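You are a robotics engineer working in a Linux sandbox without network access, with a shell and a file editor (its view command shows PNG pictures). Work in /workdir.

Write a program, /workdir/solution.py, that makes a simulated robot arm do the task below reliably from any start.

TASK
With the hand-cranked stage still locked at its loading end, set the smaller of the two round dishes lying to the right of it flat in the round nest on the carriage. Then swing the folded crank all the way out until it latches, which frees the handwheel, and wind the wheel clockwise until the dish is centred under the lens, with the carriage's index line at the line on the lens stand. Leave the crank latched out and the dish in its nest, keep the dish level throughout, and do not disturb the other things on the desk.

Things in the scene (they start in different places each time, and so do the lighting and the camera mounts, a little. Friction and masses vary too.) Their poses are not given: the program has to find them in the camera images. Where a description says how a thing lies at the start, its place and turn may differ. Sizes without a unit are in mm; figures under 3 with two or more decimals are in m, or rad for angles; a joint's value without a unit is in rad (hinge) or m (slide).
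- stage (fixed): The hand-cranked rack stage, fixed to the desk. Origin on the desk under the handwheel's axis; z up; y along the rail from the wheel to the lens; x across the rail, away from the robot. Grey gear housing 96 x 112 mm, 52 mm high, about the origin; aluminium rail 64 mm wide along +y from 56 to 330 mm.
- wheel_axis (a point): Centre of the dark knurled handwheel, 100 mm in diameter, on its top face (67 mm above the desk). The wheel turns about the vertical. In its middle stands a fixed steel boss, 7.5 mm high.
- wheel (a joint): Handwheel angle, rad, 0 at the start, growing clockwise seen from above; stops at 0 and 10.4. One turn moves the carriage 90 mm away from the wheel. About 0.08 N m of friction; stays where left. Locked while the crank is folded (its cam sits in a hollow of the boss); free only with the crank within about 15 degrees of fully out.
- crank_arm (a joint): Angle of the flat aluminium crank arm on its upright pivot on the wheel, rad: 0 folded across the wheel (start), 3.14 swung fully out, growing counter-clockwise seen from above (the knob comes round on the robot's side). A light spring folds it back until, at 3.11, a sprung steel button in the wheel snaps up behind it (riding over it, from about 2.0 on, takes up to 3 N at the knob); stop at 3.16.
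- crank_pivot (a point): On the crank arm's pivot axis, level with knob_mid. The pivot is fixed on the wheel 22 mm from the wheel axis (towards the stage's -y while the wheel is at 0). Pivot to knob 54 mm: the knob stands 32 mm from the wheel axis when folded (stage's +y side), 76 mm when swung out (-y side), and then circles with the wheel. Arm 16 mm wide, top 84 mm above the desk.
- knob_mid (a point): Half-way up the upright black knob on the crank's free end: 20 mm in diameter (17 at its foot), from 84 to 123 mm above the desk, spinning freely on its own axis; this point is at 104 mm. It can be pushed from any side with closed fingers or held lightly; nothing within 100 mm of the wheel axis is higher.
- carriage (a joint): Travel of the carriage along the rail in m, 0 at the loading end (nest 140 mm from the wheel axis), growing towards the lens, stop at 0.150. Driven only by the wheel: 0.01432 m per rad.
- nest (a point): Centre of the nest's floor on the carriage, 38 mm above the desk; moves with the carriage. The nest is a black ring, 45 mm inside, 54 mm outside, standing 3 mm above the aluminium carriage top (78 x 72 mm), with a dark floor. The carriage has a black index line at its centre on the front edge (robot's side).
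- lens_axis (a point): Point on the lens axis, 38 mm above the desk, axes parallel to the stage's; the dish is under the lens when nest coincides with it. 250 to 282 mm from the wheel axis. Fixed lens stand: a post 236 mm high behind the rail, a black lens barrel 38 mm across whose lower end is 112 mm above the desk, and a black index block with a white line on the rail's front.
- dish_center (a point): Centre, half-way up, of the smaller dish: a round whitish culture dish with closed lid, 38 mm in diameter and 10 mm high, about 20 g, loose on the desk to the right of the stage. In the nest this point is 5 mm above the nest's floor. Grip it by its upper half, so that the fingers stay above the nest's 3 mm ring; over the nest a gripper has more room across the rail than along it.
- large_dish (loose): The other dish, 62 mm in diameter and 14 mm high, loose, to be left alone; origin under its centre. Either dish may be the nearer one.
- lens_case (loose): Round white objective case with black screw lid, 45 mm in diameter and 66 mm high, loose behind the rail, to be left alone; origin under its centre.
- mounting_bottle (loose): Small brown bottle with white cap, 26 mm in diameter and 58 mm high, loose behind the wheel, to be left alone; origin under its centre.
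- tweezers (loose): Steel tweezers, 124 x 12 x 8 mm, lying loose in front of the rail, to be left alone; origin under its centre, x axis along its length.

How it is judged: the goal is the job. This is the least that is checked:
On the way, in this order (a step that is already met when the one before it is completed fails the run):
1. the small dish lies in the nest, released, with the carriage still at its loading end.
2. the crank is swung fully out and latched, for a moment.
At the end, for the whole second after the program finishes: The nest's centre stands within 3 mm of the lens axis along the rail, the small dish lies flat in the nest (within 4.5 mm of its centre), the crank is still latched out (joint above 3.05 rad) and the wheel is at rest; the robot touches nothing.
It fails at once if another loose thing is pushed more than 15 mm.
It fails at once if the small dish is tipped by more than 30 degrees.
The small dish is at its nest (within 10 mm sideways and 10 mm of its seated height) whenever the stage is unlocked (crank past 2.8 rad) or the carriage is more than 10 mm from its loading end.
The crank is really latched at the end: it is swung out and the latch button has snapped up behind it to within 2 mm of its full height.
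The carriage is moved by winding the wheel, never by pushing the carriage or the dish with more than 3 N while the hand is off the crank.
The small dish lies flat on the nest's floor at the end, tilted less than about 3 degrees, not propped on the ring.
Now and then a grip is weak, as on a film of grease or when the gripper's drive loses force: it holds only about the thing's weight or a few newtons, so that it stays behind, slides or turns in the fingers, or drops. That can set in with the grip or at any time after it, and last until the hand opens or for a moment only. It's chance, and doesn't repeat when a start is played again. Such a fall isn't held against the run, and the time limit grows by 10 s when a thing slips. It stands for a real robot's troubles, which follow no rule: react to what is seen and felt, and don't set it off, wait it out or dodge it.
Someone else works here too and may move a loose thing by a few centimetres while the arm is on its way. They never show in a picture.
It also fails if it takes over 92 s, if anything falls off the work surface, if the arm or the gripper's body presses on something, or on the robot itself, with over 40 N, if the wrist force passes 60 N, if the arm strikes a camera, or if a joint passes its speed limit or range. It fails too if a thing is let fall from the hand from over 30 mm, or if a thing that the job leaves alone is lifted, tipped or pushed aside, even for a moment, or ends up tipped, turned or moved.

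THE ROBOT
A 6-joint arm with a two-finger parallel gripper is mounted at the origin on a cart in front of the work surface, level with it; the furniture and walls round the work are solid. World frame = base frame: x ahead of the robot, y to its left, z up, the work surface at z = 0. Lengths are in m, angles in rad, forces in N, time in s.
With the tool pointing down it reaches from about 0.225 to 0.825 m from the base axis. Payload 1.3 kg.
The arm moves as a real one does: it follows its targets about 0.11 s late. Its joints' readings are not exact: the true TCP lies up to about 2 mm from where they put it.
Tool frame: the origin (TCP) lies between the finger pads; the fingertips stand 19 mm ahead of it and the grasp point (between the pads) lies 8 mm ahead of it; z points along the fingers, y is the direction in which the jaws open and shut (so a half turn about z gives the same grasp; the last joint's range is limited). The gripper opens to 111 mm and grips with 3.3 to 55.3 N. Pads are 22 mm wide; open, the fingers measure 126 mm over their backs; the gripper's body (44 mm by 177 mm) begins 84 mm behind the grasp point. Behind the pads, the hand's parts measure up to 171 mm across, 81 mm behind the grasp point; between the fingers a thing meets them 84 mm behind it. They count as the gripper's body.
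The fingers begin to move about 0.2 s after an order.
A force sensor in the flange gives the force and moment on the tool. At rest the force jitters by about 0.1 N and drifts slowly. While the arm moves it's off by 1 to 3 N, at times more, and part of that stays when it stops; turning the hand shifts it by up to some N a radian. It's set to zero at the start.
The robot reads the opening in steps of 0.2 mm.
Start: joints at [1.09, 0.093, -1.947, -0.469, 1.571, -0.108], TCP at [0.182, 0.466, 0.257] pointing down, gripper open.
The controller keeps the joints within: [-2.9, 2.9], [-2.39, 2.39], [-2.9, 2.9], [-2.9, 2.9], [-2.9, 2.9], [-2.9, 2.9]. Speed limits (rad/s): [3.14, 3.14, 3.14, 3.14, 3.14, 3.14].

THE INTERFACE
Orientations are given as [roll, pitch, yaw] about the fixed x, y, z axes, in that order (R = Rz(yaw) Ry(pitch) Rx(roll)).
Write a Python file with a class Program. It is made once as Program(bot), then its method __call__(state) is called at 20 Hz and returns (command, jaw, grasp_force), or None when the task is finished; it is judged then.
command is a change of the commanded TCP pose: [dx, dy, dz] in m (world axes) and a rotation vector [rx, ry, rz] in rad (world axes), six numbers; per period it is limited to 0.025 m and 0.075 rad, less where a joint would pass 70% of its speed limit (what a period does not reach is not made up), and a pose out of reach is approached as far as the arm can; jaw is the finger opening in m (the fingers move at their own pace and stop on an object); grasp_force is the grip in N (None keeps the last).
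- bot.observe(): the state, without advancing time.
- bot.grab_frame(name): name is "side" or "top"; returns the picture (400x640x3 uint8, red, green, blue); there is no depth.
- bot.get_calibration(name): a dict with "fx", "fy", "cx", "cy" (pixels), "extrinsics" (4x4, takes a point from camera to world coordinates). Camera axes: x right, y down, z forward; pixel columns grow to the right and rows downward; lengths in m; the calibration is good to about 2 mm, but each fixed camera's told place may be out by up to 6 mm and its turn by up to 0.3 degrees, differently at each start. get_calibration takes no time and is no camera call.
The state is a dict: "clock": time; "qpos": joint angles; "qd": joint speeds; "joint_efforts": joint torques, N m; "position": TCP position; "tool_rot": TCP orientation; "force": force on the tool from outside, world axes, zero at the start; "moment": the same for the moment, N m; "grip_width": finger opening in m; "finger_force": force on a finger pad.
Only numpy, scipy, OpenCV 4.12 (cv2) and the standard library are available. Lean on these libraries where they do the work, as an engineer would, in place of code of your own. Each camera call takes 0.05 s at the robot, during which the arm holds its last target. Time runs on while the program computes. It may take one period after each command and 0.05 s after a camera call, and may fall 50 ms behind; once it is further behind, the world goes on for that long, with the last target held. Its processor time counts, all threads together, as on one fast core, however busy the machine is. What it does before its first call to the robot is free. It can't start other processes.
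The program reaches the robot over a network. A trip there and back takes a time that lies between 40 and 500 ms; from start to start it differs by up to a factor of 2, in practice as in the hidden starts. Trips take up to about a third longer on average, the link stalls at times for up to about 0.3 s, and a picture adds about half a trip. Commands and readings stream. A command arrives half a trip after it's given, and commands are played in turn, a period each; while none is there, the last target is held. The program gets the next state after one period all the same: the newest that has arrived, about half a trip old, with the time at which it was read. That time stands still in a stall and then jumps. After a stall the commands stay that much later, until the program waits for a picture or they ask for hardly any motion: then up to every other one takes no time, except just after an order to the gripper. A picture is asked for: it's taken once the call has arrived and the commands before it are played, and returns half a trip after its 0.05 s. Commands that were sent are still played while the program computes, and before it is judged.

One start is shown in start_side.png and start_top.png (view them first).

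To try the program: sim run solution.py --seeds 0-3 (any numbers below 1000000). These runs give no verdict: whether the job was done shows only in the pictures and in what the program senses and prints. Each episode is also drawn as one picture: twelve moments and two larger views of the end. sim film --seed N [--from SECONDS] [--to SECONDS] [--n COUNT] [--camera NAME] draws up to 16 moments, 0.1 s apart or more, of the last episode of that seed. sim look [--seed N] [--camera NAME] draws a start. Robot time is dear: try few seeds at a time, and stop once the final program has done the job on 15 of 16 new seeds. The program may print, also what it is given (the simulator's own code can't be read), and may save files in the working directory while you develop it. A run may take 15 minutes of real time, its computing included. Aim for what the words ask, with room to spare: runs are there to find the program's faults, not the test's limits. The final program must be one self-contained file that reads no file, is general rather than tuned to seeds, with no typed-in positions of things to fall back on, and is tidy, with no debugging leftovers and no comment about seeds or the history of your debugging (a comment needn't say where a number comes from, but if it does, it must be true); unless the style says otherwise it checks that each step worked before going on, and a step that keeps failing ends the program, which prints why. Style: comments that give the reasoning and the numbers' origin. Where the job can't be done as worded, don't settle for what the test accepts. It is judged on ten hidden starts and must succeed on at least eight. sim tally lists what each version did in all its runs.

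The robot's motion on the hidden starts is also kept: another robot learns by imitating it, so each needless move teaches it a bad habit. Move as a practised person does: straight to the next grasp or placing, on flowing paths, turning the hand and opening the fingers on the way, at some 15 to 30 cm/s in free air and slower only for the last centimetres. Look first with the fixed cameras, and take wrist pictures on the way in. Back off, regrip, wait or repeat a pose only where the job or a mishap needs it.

View /workdir/start_side.png

View /workdir/start_top.png

```bash
cd /workdir; ls -la; sim --help; sim run --help; sim look --help; sim film --help; nproc; python3 -V
```

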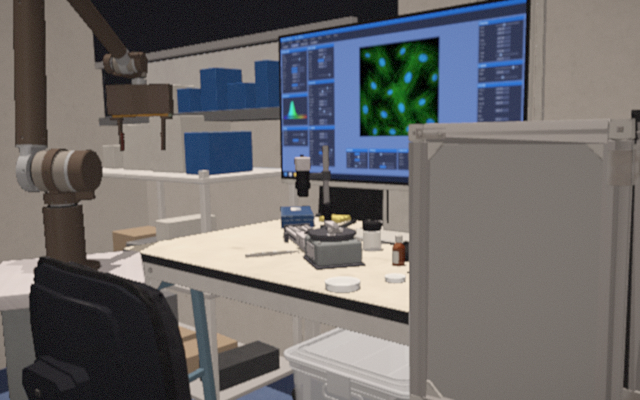

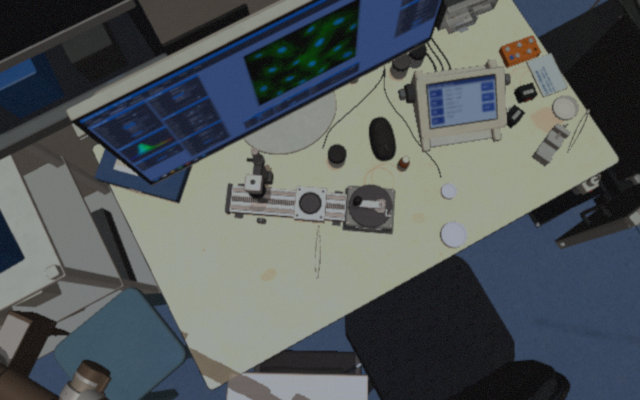

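```text
total 784
drwxr-xr-x  3 agent agent   4096 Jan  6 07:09 .
drwxr-xr-x 23 root  root    4096 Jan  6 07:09 ..
drwxr-xr-x  2 agent agent   4096 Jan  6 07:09 pics
-rw-r--r--  1 agent agent 392711 Jan  1  1970 start_side.png
-rw-r--r--  1 agent agent 396240 Jan  1  1970 start_top.png
usage: sim [-h] {run,look,film,tally} ...

positional arguments:
  {run,look,film,tally}

options:
  -h, --help            show this help message and exit
usage: sim run [-h] [--seeds SEEDS] [--film] program

positional arguments:
  program

options:
  -h, --help     show this help message and exit
  --seeds SEEDS
  --film
usage: sim look [-h] [--seed SEED] [--camera CAMERA]

options:
  -h, --help       show this help message and exit
  --seed SEED
  --camera CAMERA
usage: sim film [-h] [--seed SEED] [--from START] [--to STOP] [--n N]
                [--camera CAMERA]

options:
  -h, --help       show this help message and exit
  --seed SEED
  --from START
  --to STOP
  --n N
  --camera CAMERA
4
Python 3.13.15
```

```bash
cd /workdir; mkdir -p dev; cat > grab.py <<'E'
import numpy as np, cv2, time, os, pickle
class Program:
    def __init__(s, bot):
        s.bot=bot
        d={}
        st=bot.observe(); print(st)
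        for n in ('top','side'):
            d[n+'_cal']=bot.get_calibration(n)
            d[n]=[bot.grab_frame(n) for i in range(3)]
            print(n,d[n+'_cal'], bot.observe()['clock'])
        k=len([f for f in os.listdir('dev') if f.startswith('g')])
        pickle.dump(d,open('dev/g%d_%d.pkl'%(k,os.getpid()),'wb'))
    def __call__(s,st): return None
E
time sim run grab.py --seeds 0-1; ls dev pics; sim look --seed 2; sim tally
```

```text
seed 0: ran (2.06 s)
  peaks (forces smoothed over 0.04 s; joint_speed as a share of its limit): {'wrist_N': 1.8, 'joint_speed': 0.02}
  printed:
    {'clock': 0.0, 'qpos': array([ 1.09000842,  0.1039909 , -1.95389074, -0.45937354,  1.57226487,
           -0.10763807]), 'qd': array([ 0.00483207, -0.04037428,  0.05084361, -0.06494119, -0.00834159,
           -0.00100466]), 'joint_efforts': array([ 6.29725219e-03, -1.06724190e+01,  8.07315416e+00, -1.83672348e+00,
           -1.15566645e-03,  3.05299926e-03]), 'position': array([0.18019861, 0.46222851, 0.24738427]), 'tool_rot': array([-3.13715478,  0.02739359,  1.19768693]), 'force': array([0., 0., 0.]), 'moment': array([-7.59758902e-05, -1.06900505e-03,  6.46652271e-04]), 'finger_force': 0.0, 'grip_width': 0.1111}
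    top {'fx': 585.7799644881052, 'fy': 585.7799644881052, 'cx': 325.18717737835505, 'cy': 201.0611630045609, 'extrinsics': array([[-4.58626388e-03, -9.79336694e-01,  2.02184585e-01,
             2.62510630e-01],
           [-9.99988989e-01,  4.29053491e-03, -1.90091203e-03,
            -4.30711573e-02],
           [ 9.94152877e-04, -2.02191077e-01, -9.79345588e-01,
             1.37596293e+00],
           [ 0.00000000e+00,  0.00000000e+00,  0.00000000e+00,
             1.00000000e+00]])} 0.35
    side {'fx': 592.8591829282697, 'fy': 592.8591829282697, 'cx': 315.36491326597684, 'cy': 205.95209872538857, 'extrinsics': array([[ 0.95113154, -0.06634295,  0.30157487,  0.11667224],
           [-0.30793698, -0.13141563,  0.94228698, -1.30754988],
           [-0.02288244, -0.98910492, -0.14542299,  0.28231371],
           [ 0.        ,  0.        ,  0.        ,  1.        ]])} 0.7167
seed 1: ran (2.12 s)
  peaks (forces smoothed over 0.04 s; joint_speed as a share of its limit): {'wrist_N': 1.8, 'joint_speed': 0.02}
  printed:
    {'clock': 0.0, 'qpos': array([ 1.09003036,  0.10401101, -1.95392134, -0.45939538,  1.57227107,
           -0.10758004]), 'qd': array([ 0.00342724, -0.03938398,  0.05114324, -0.06418025, -0.00443239,
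            0.00076791]), 'joint_efforts': array([ 7.95421990e-03, -1.06824387e+01,  8.07693594e+00, -1.83558874e+00,
            7.28787227e-03,  7.11211700e-03]), 'position': array([0.18018465, 0.46222788, 0.2473639 ]), 'tool_rot': array([-3.13714711,  0.02742188,  1.1976509 ]), 'force': array([0., 0., 0.]), 'moment': array([0.01239038, 0.00825977, 0.00466883]), 'finger_force': 0.0, 'grip_width': 0.1111}
    top {'fx': 585.7799644881052, 'fy': 585.7799644881052, 'cx': 325.18717737835505, 'cy': 201.0611630045609, 'extrinsics': array([[-0.01901714, -0.98382221,  0.17813537,  0.26228686],
           [-0.99981362,  0.01811974, -0.00666342, -0.05376175],
           [ 0.00332786, -0.17822889, -0.98398343,  1.37147917],
           [ 0.        ,  0.        ,  0.        ,  1.        ]])} 0.3833
    side {'fx': 592.8591829282697, 'fy': 592.8591829282697, 'cx': 315.36491326597684, 'cy': 205.95209872538857, 'extrinsics': array([[ 0.9547249 , -0.06310539,  0.29071993,  0.13425454],
           [-0.29729773, -0.16725141,  0.94002182, -1.30255827],
           [-0.01069713, -0.98389261, -0.17844018,  0.30551627],
           [ 0.        ,  0.        ,  0.        ,  1.        ]])} 0.7917
2 run
dev:
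g0_864.pkl
g1_863.pkl

pics:
picture: /workdir/pics/look_1.png
version 1, grab.py: 2 runs, on seeds 0-1; peak wrist force 2 N, highest fall 0 mm, largest shift of a thing to be left alone 0 mm
The program as it stands hasn't run.

real	0m8.089s
user	0m0.033s
sys	0m0.004s
```

View /workdir/pics/look_1.png

```bash
cd /workdir; python3 -c "
import cv2,pickle,glob,numpy as np
print(cv2.imread('pics/look_1.png').shape)
rows=[]
for f in sorted(glob.glob('dev/g*.pkl')):
    d=pickle.load(open(f,'rb'))
    t=np.mean(d['top'],0).astype(np.uint8)[...,::-1]; s=np.mean(d['side'],0).astype(np.uint8)[...,::-1]
    print(np.std(np.array(d['top'],float),0).mean())
    cv2.imwrite(f[:-4]+'_t.png',cv2.resize(t[120:290,200:500],None,fx=5,fy=5,interpolation=cv2.INTER_CUBIC))
    cv2.imwrite(f[:-4]+'_s.png',cv2.resize(s[130:310,210:450],None,fx=6,fy=6,interpolation=cv2.INTER_CUBIC))
"; ls dev; python3 -c "import matplotlib, mujoco"
```

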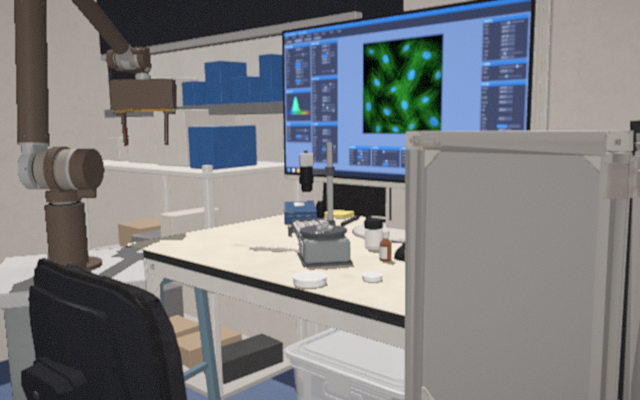

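```text
(400, 640, 3)
1.0989663768206195
1.069612009585975
g0_864.pkl
g0_864_s.png
g0_864_t.png
g1_863.pkl
g1_863_s.png
g1_863_t.png
Traceback (most recent call last):
  File "<string>", line 1, in <module>
    import matplotlib, mujoco
ModuleNotFoundError: No module named 'matplotlib'
```

View /workdir/dev/g0_864_t.png

View /workdir/dev/g0_864_s.png

View /workdir/dev/g1_863_t.png

View /workdir/dev/g1_863_s.png

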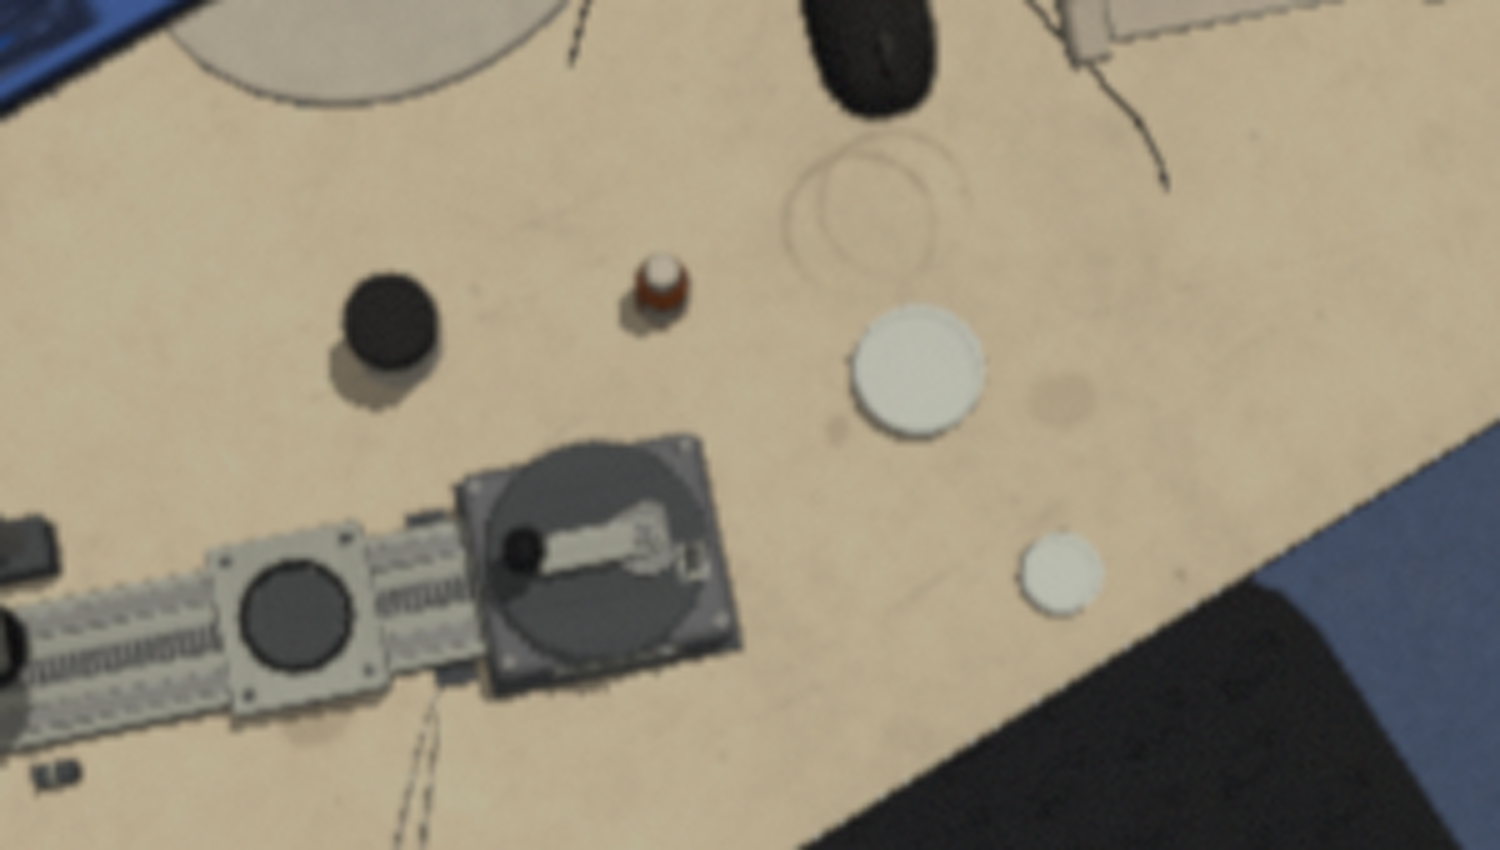

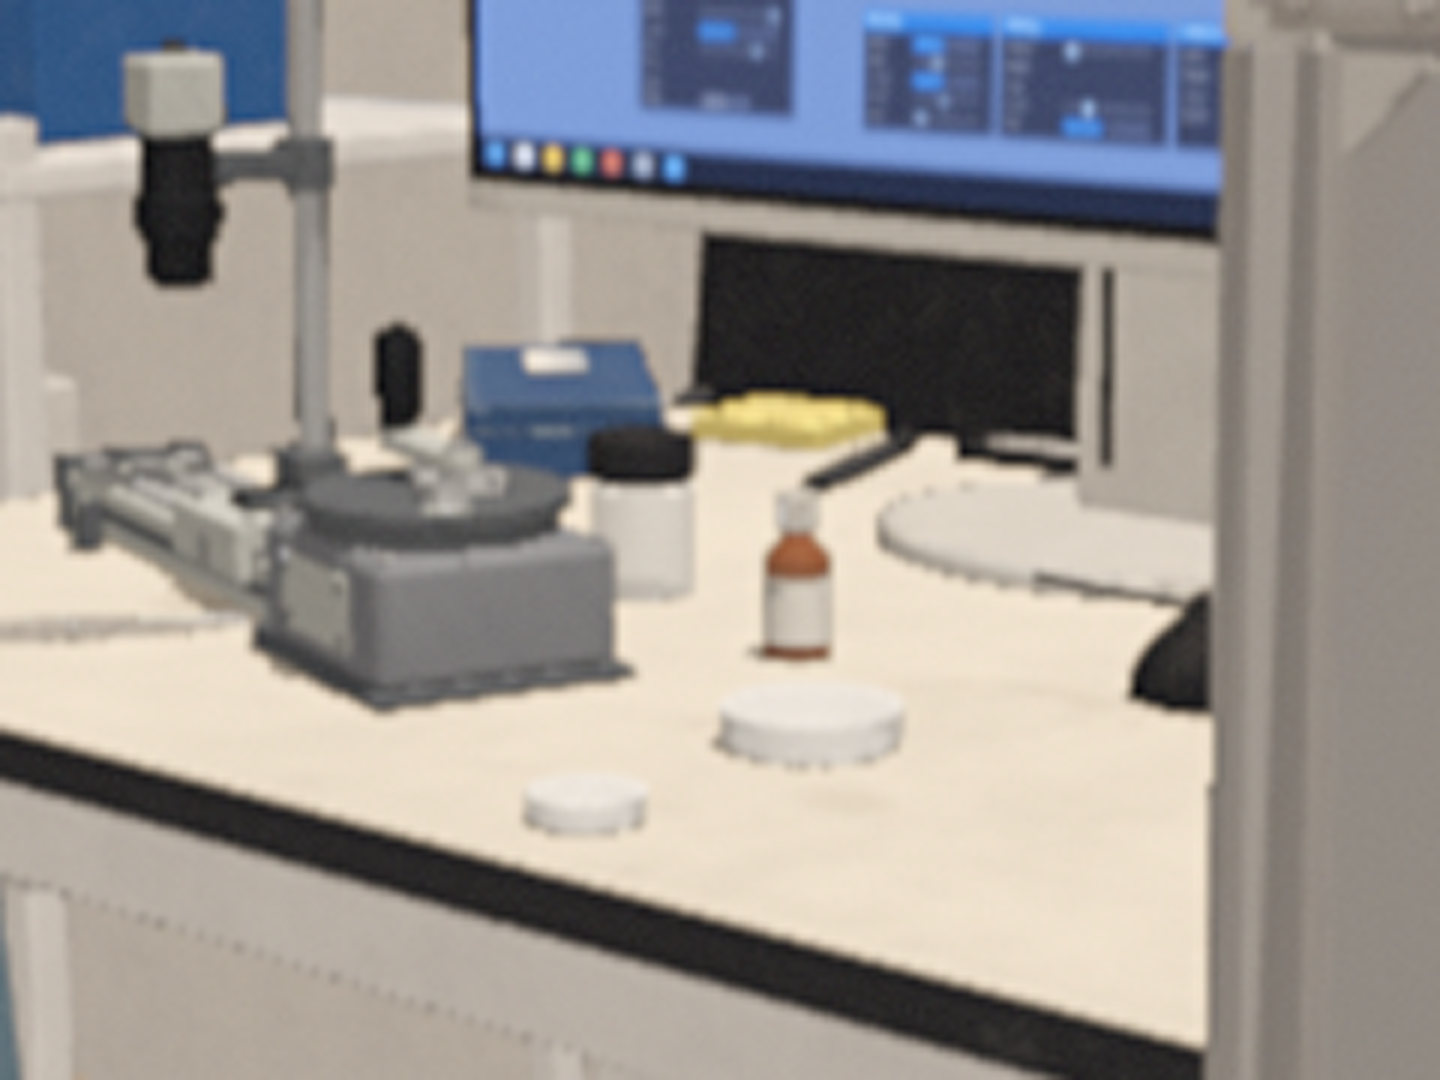

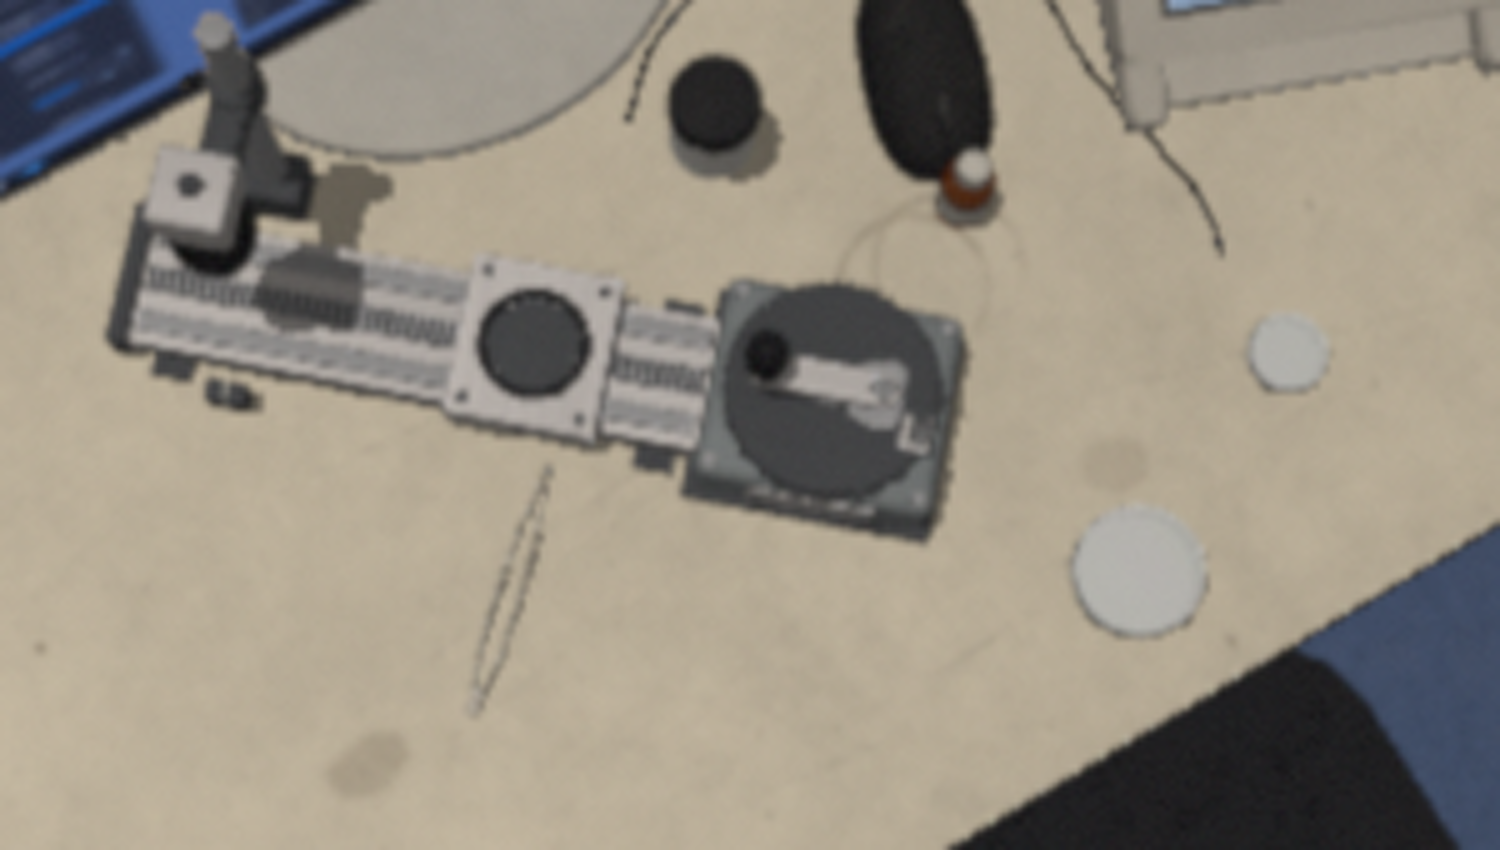

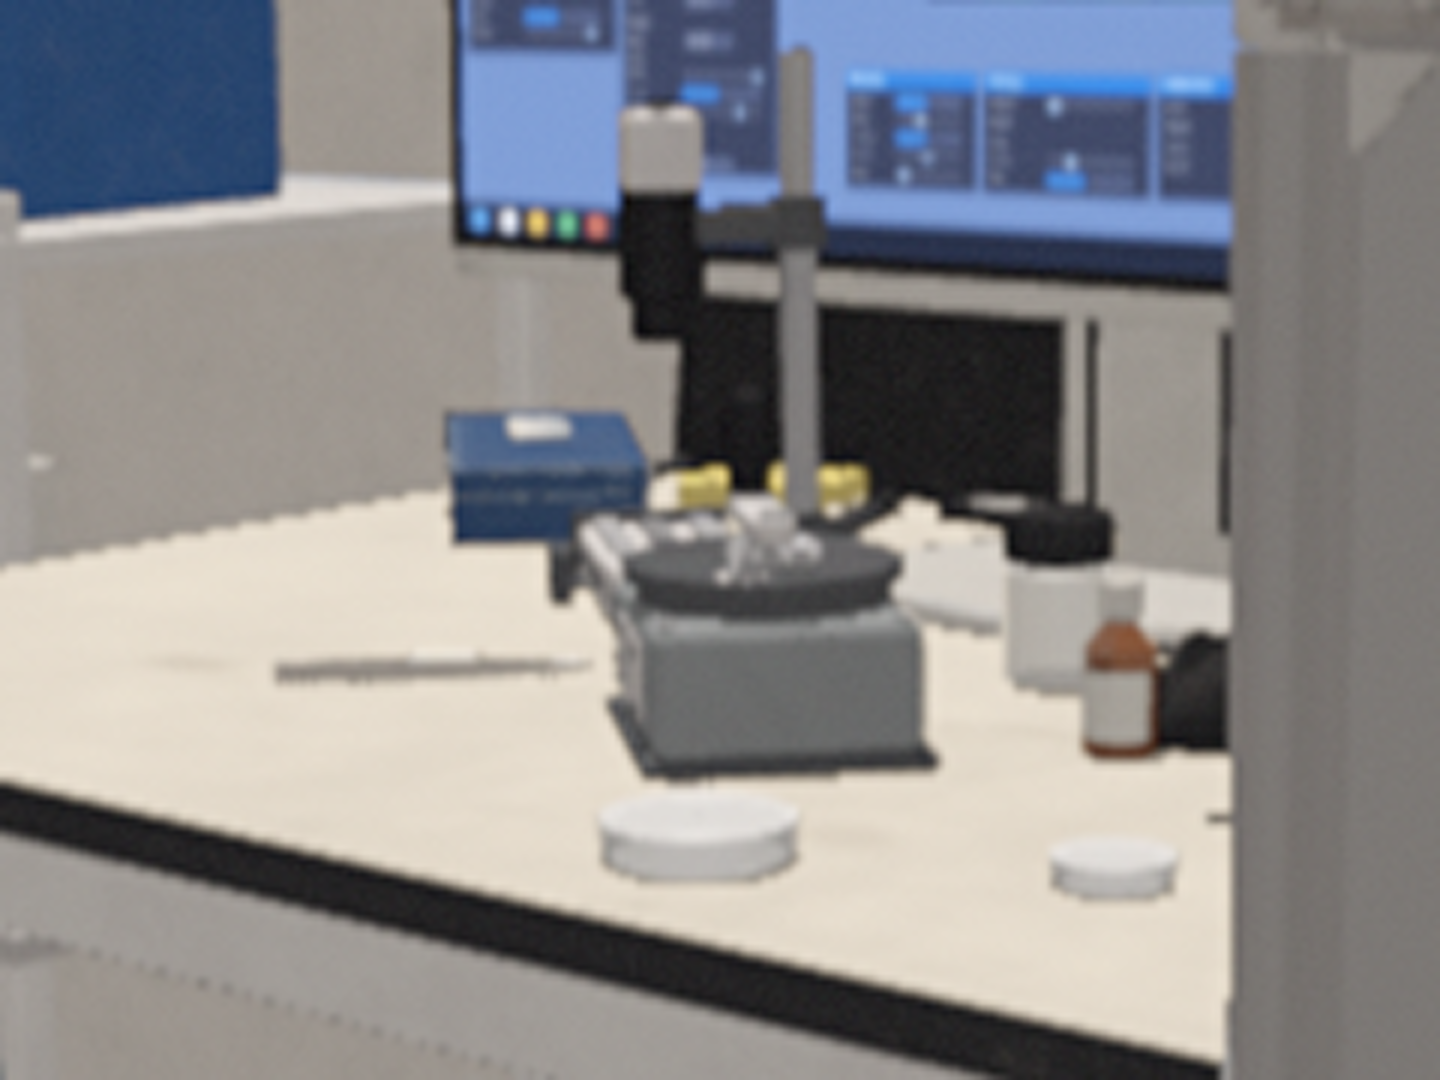

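```bash
cd /workdir; sim run grab.py --seeds 2-11 | grep -E "^seed|\]\]\)" ; python3 -c "
import cv2,pickle,glob,numpy as np
ims=[]
for f in sorted(glob.glob('dev/g*.pkl')):
    d=pickle.load(open(f,'rb'))
    ims.append(d['top'][0][100:300,180:530,::-1])
    print(f,d['top_cal']['extrinsics'][:3,3].round(3),d['top_cal']['fx'],d['side_cal']['extrinsics'][:3,3].round(3))
cv2.imwrite('dev/all.png',cv2.resize(np.vstack([np.hstack(ims[i:i+3]) for i in range(0,12,3)]),None,fx=1.7,fy=1.7,interpolation=cv2.INTER_CUBIC))
"
```

View /workdir/dev/all.png

```text
seed 2: ran (2.24 s)
           [ 0.        ,  0.        ,  0.        ,  1.        ]])} 0.5
           [ 0.        ,  0.        ,  0.        ,  1.        ]])} 0.9083
seed 3: ran (2.02 s)
           [ 0.        ,  0.        ,  0.        ,  1.        ]])} 0.3417
           [ 0.        ,  0.        ,  0.        ,  1.        ]])} 0.7083
seed 4: ran (2.06 s)
           [ 0.        ,  0.        ,  0.        ,  1.        ]])} 0.35
           [ 0.        ,  0.        ,  0.        ,  1.        ]])} 0.7333
seed 5: ran (2.31 s)
           [ 0.        ,  0.        ,  0.        ,  1.        ]])} 0.5833
           [ 0.        ,  0.        ,  0.        ,  1.        ]])} 0.975
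seed 6: ran (2.05 s)
             1.00000000e+00]])} 0.3667
           [ 0.        ,  0.        ,  0.        ,  1.        ]])} 0.725
seed 7: ran (2.2 s)
           [ 0.        ,  0.        ,  0.        ,  1.        ]])} 0.4167
           [ 0.        ,  0.        ,  0.        ,  1.        ]])} 0.8667
seed 8: ran (2.02 s)
           [ 0.        ,  0.        ,  0.        ,  1.        ]])} 0.3417
           [ 0.        ,  0.        ,  0.        ,  1.        ]])} 0.6917
seed 9: ran (2.0 s)
           [ 0.        ,  0.        ,  0.        ,  1.        ]])} 0.3333
           [ 0.        ,  0.        ,  0.        ,  1.        ]])} 0.6833
seed 10: ran (2.02 s)
           [ 0.        ,  0.        ,  0.        ,  1.        ]])} 0.3417
           [ 0.        ,  0.        ,  0.        ,  1.        ]])} 0.6917
seed 11: ran (2.15 s)
             1.00000000e+00]])} 0.35
           [ 0.        ,  0.        ,  0.        ,  1.        ]])} 0.8167
dev/g0_864.pkl [ 0.262 -0.054  1.371] 585.7799644881052 [ 0.134 -1.303  0.306]
dev/g10_989.pkl [ 0.247 -0.074  1.399] 585.7799644881052 [ 0.12  -1.313  0.307]
dev/g11_992.pkl [ 0.264 -0.045  1.368] 585.7799644881052 [ 0.118 -1.327  0.277]
dev/g12_1000.pkl [ 0.238 -0.049  1.39 ] 585.7799644881052 [ 0.145 -1.299  0.299]
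dev/g13_1003.pkl [ 0.236 -0.06   1.395] 585.7799644881052 [ 0.135 -1.327  0.289]
dev/g14_1021.pkl [ 0.252 -0.059  1.402] 585.7799644881052 [ 0.131 -1.287  0.282]
dev/g15_1029.pkl [ 0.24  -0.057  1.369] 585.7799644881052 [ 0.122 -1.31   0.287]
dev/g1_863.pkl [ 0.263 -0.043  1.376] 585.7799644881052 [ 0.117 -1.308  0.282]
dev/g6_956.pkl [ 0.264 -0.062  1.395] 585.7799644881052 [ 0.116 -1.31   0.297]
dev/g7_958.pkl [ 0.264 -0.056  1.368] 585.7799644881052 [ 0.123 -1.301  0.306]
dev/g8_957.pkl [ 0.249 -0.061  1.4  ] 585.7799644881052 [ 0.139 -1.308  0.301]
dev/g9_960.pkl [ 0.239 -0.055  1.398] 585.7799644881052 [ 0.145 -1.313  0.291]
```

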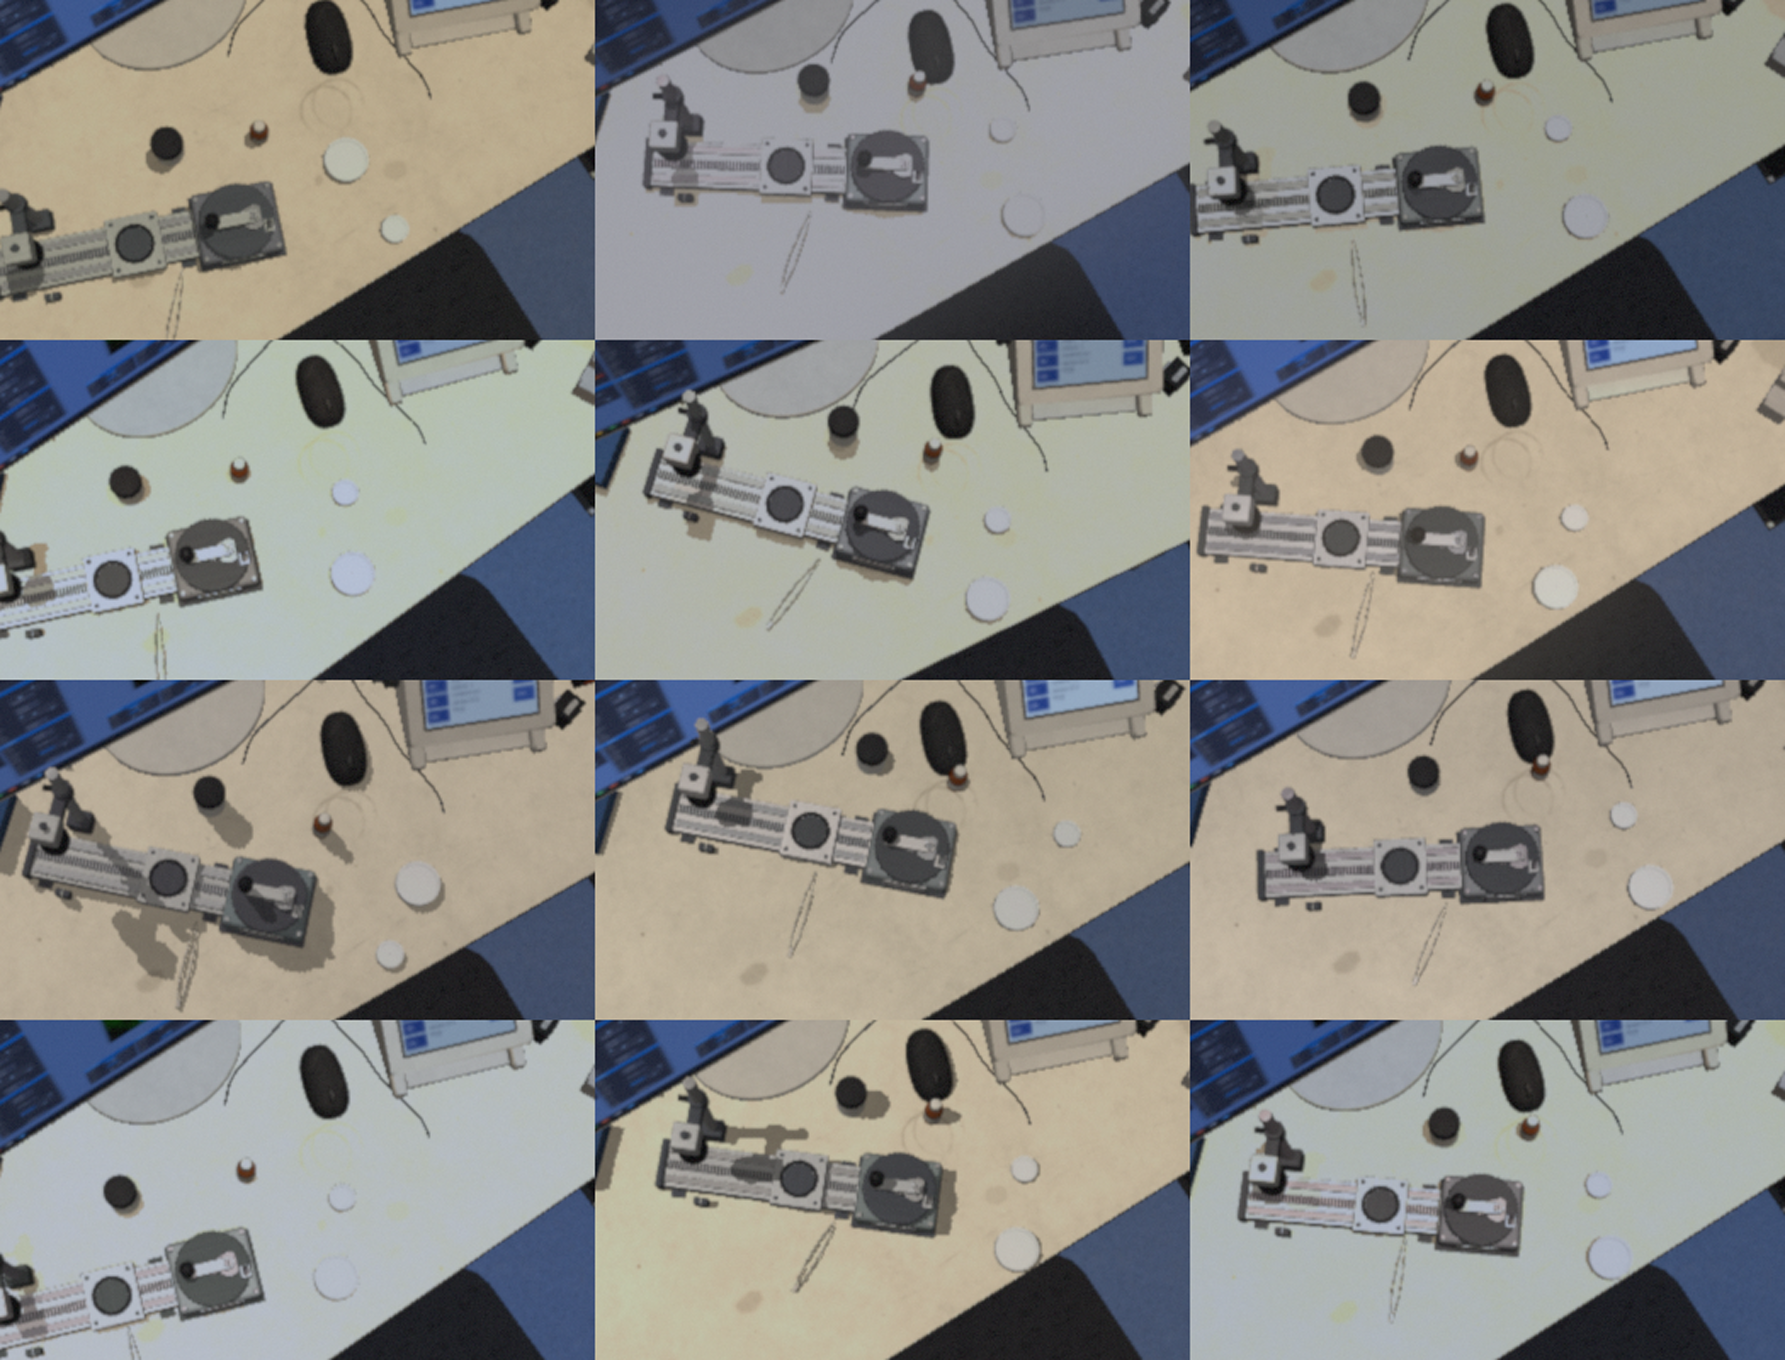

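```bash
cd /workdir; cat > dev/u.py <<'E'
import numpy as np,pickle,cv2
def bp(c,u,v,z):
    T=c['extrinsics'];d=T[:3,:3]@[(u-c['cx'])/c['fx'],(v-c['cy'])/c['fy'],1];return T[:3,3]+d*(z-T[2,3])/d[2]
def pj(c,P):
    T=c['extrinsics'];q=(np.asarray(P)-T[:3,3])@T[:3,:3];return np.stack([c['fx']*q[...,0]/q[...,2]+c['cx'],c['fy']*q[...,1]/q[...,2]+c['cy']],-1)
E
python3 -c "
from dev.u import *
d=pickle.load(open('dev/g1_863.pkl','rb'));c=d['top_cal']
for n,u,v,z in [('dish',1288,353,.01),('big',1140,570,.014),('nest',534,343,.041),('wheel',835,390,.067),('knob',767,353,.12),('cube',190,186,.2),('post',212,30,.236)]:
    print(n,bp(c,200+(u-2)/5,120+(v-2)/5,z).round(4))
"
cat > explore.py <<'E'
import numpy as np, cv2, pickle
from scipy.spatial.transform import Rotation as R
class Program:
    def __init__(s, bot):
        s.bot=bot; s.log=[]; s.pics=[]; s.g=s.run(); s.jaw=0.111
    def snap(s,tag):
        s.pics.append((tag,s.bot.grab_frame('top'),s.bot.grab_frame('side'),s.bot.observe()))
    def move(s,p,yaw,T,wait=14):
        p=np.array(p);p0=s.p.copy();r0=s.r;rv=(R.from_euler('xyz',[np.pi,0,yaw])*r0.inv()).as_rotvec();n=int(T*20);a0=0
        for i in range(1,n+1):
            t=i/n;a=t**3*(10-15*t+6*t*t)
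            s.p=p0+(p-p0)*a
            yield np.r_[(p-p0)*(a-a0),rv*(a-a0)];a0=a
        s.r=R.from_rotvec(rv)*r0
        for i in range(wait): yield np.zeros(6)
        print(s.st['clock'],((s.st['position']-p)*1000).round(2),s.st['tool_rot'].round(4),s.st['qpos'].round(2),s.st['force'].round(2))
    def run(s):
        s.p=s.st['position'].copy();s.r=R.from_euler('xyz',s.st['tool_rot'])
        for i in range(8): yield np.zeros(6)
        print(s.st)
        s.snap('start')
        s.jaw=0.07
        yield from s.move([0.38,-0.1,0.2],np.pi/2,2.5);s.snap('mid')
        yield from s.move([0.55,-0.36,0.07],np.pi/2,1.8);s.snap('dish')
        yield from s.move([0.55,-0.36,0.07],0.6,1.5);s.snap('dish2')
        s.jaw=0.04
        yield from s.move([0.55,-0.36,0.18],np.pi/2-.15,1.5,0)
        yield from s.move([0.55,-0.02,0.18],np.pi/2-.15,1.5,0)
        yield from s.move([0.55,-0.02,0.09],np.pi/2-.15,1);s.snap('nest')
        yield from s.move([0.55,-0.02,0.18],np.pi/2-.15,1,0)
        yield from s.move([0.53,-0.2,0.16],np.pi/2-.15,1);s.snap('knob')
        pickle.dump((s.log,s.pics,{n:s.bot.get_calibration(n) for n in('top','side')}),open('dev/ex.pkl','wb'))
    def __call__(s,st):
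        s.st=st
        c=next(s.g,None)
        if c is None: return None
        s.log.append((st,s.p.copy()))
        return c,s.jaw,10
E
```

```text
dish [ 0.5696 -0.3615  0.01  ]
big [ 0.4646 -0.2858  0.014 ]
nest [ 0.569  -0.0019  0.041 ]
wheel [ 0.5404 -0.1403  0.067 ]
knob [ 0.5459 -0.1067  0.12  ]
cube [0.6002 0.1366 0.2   ]
post [0.6559 0.1238 0.236 ]
```

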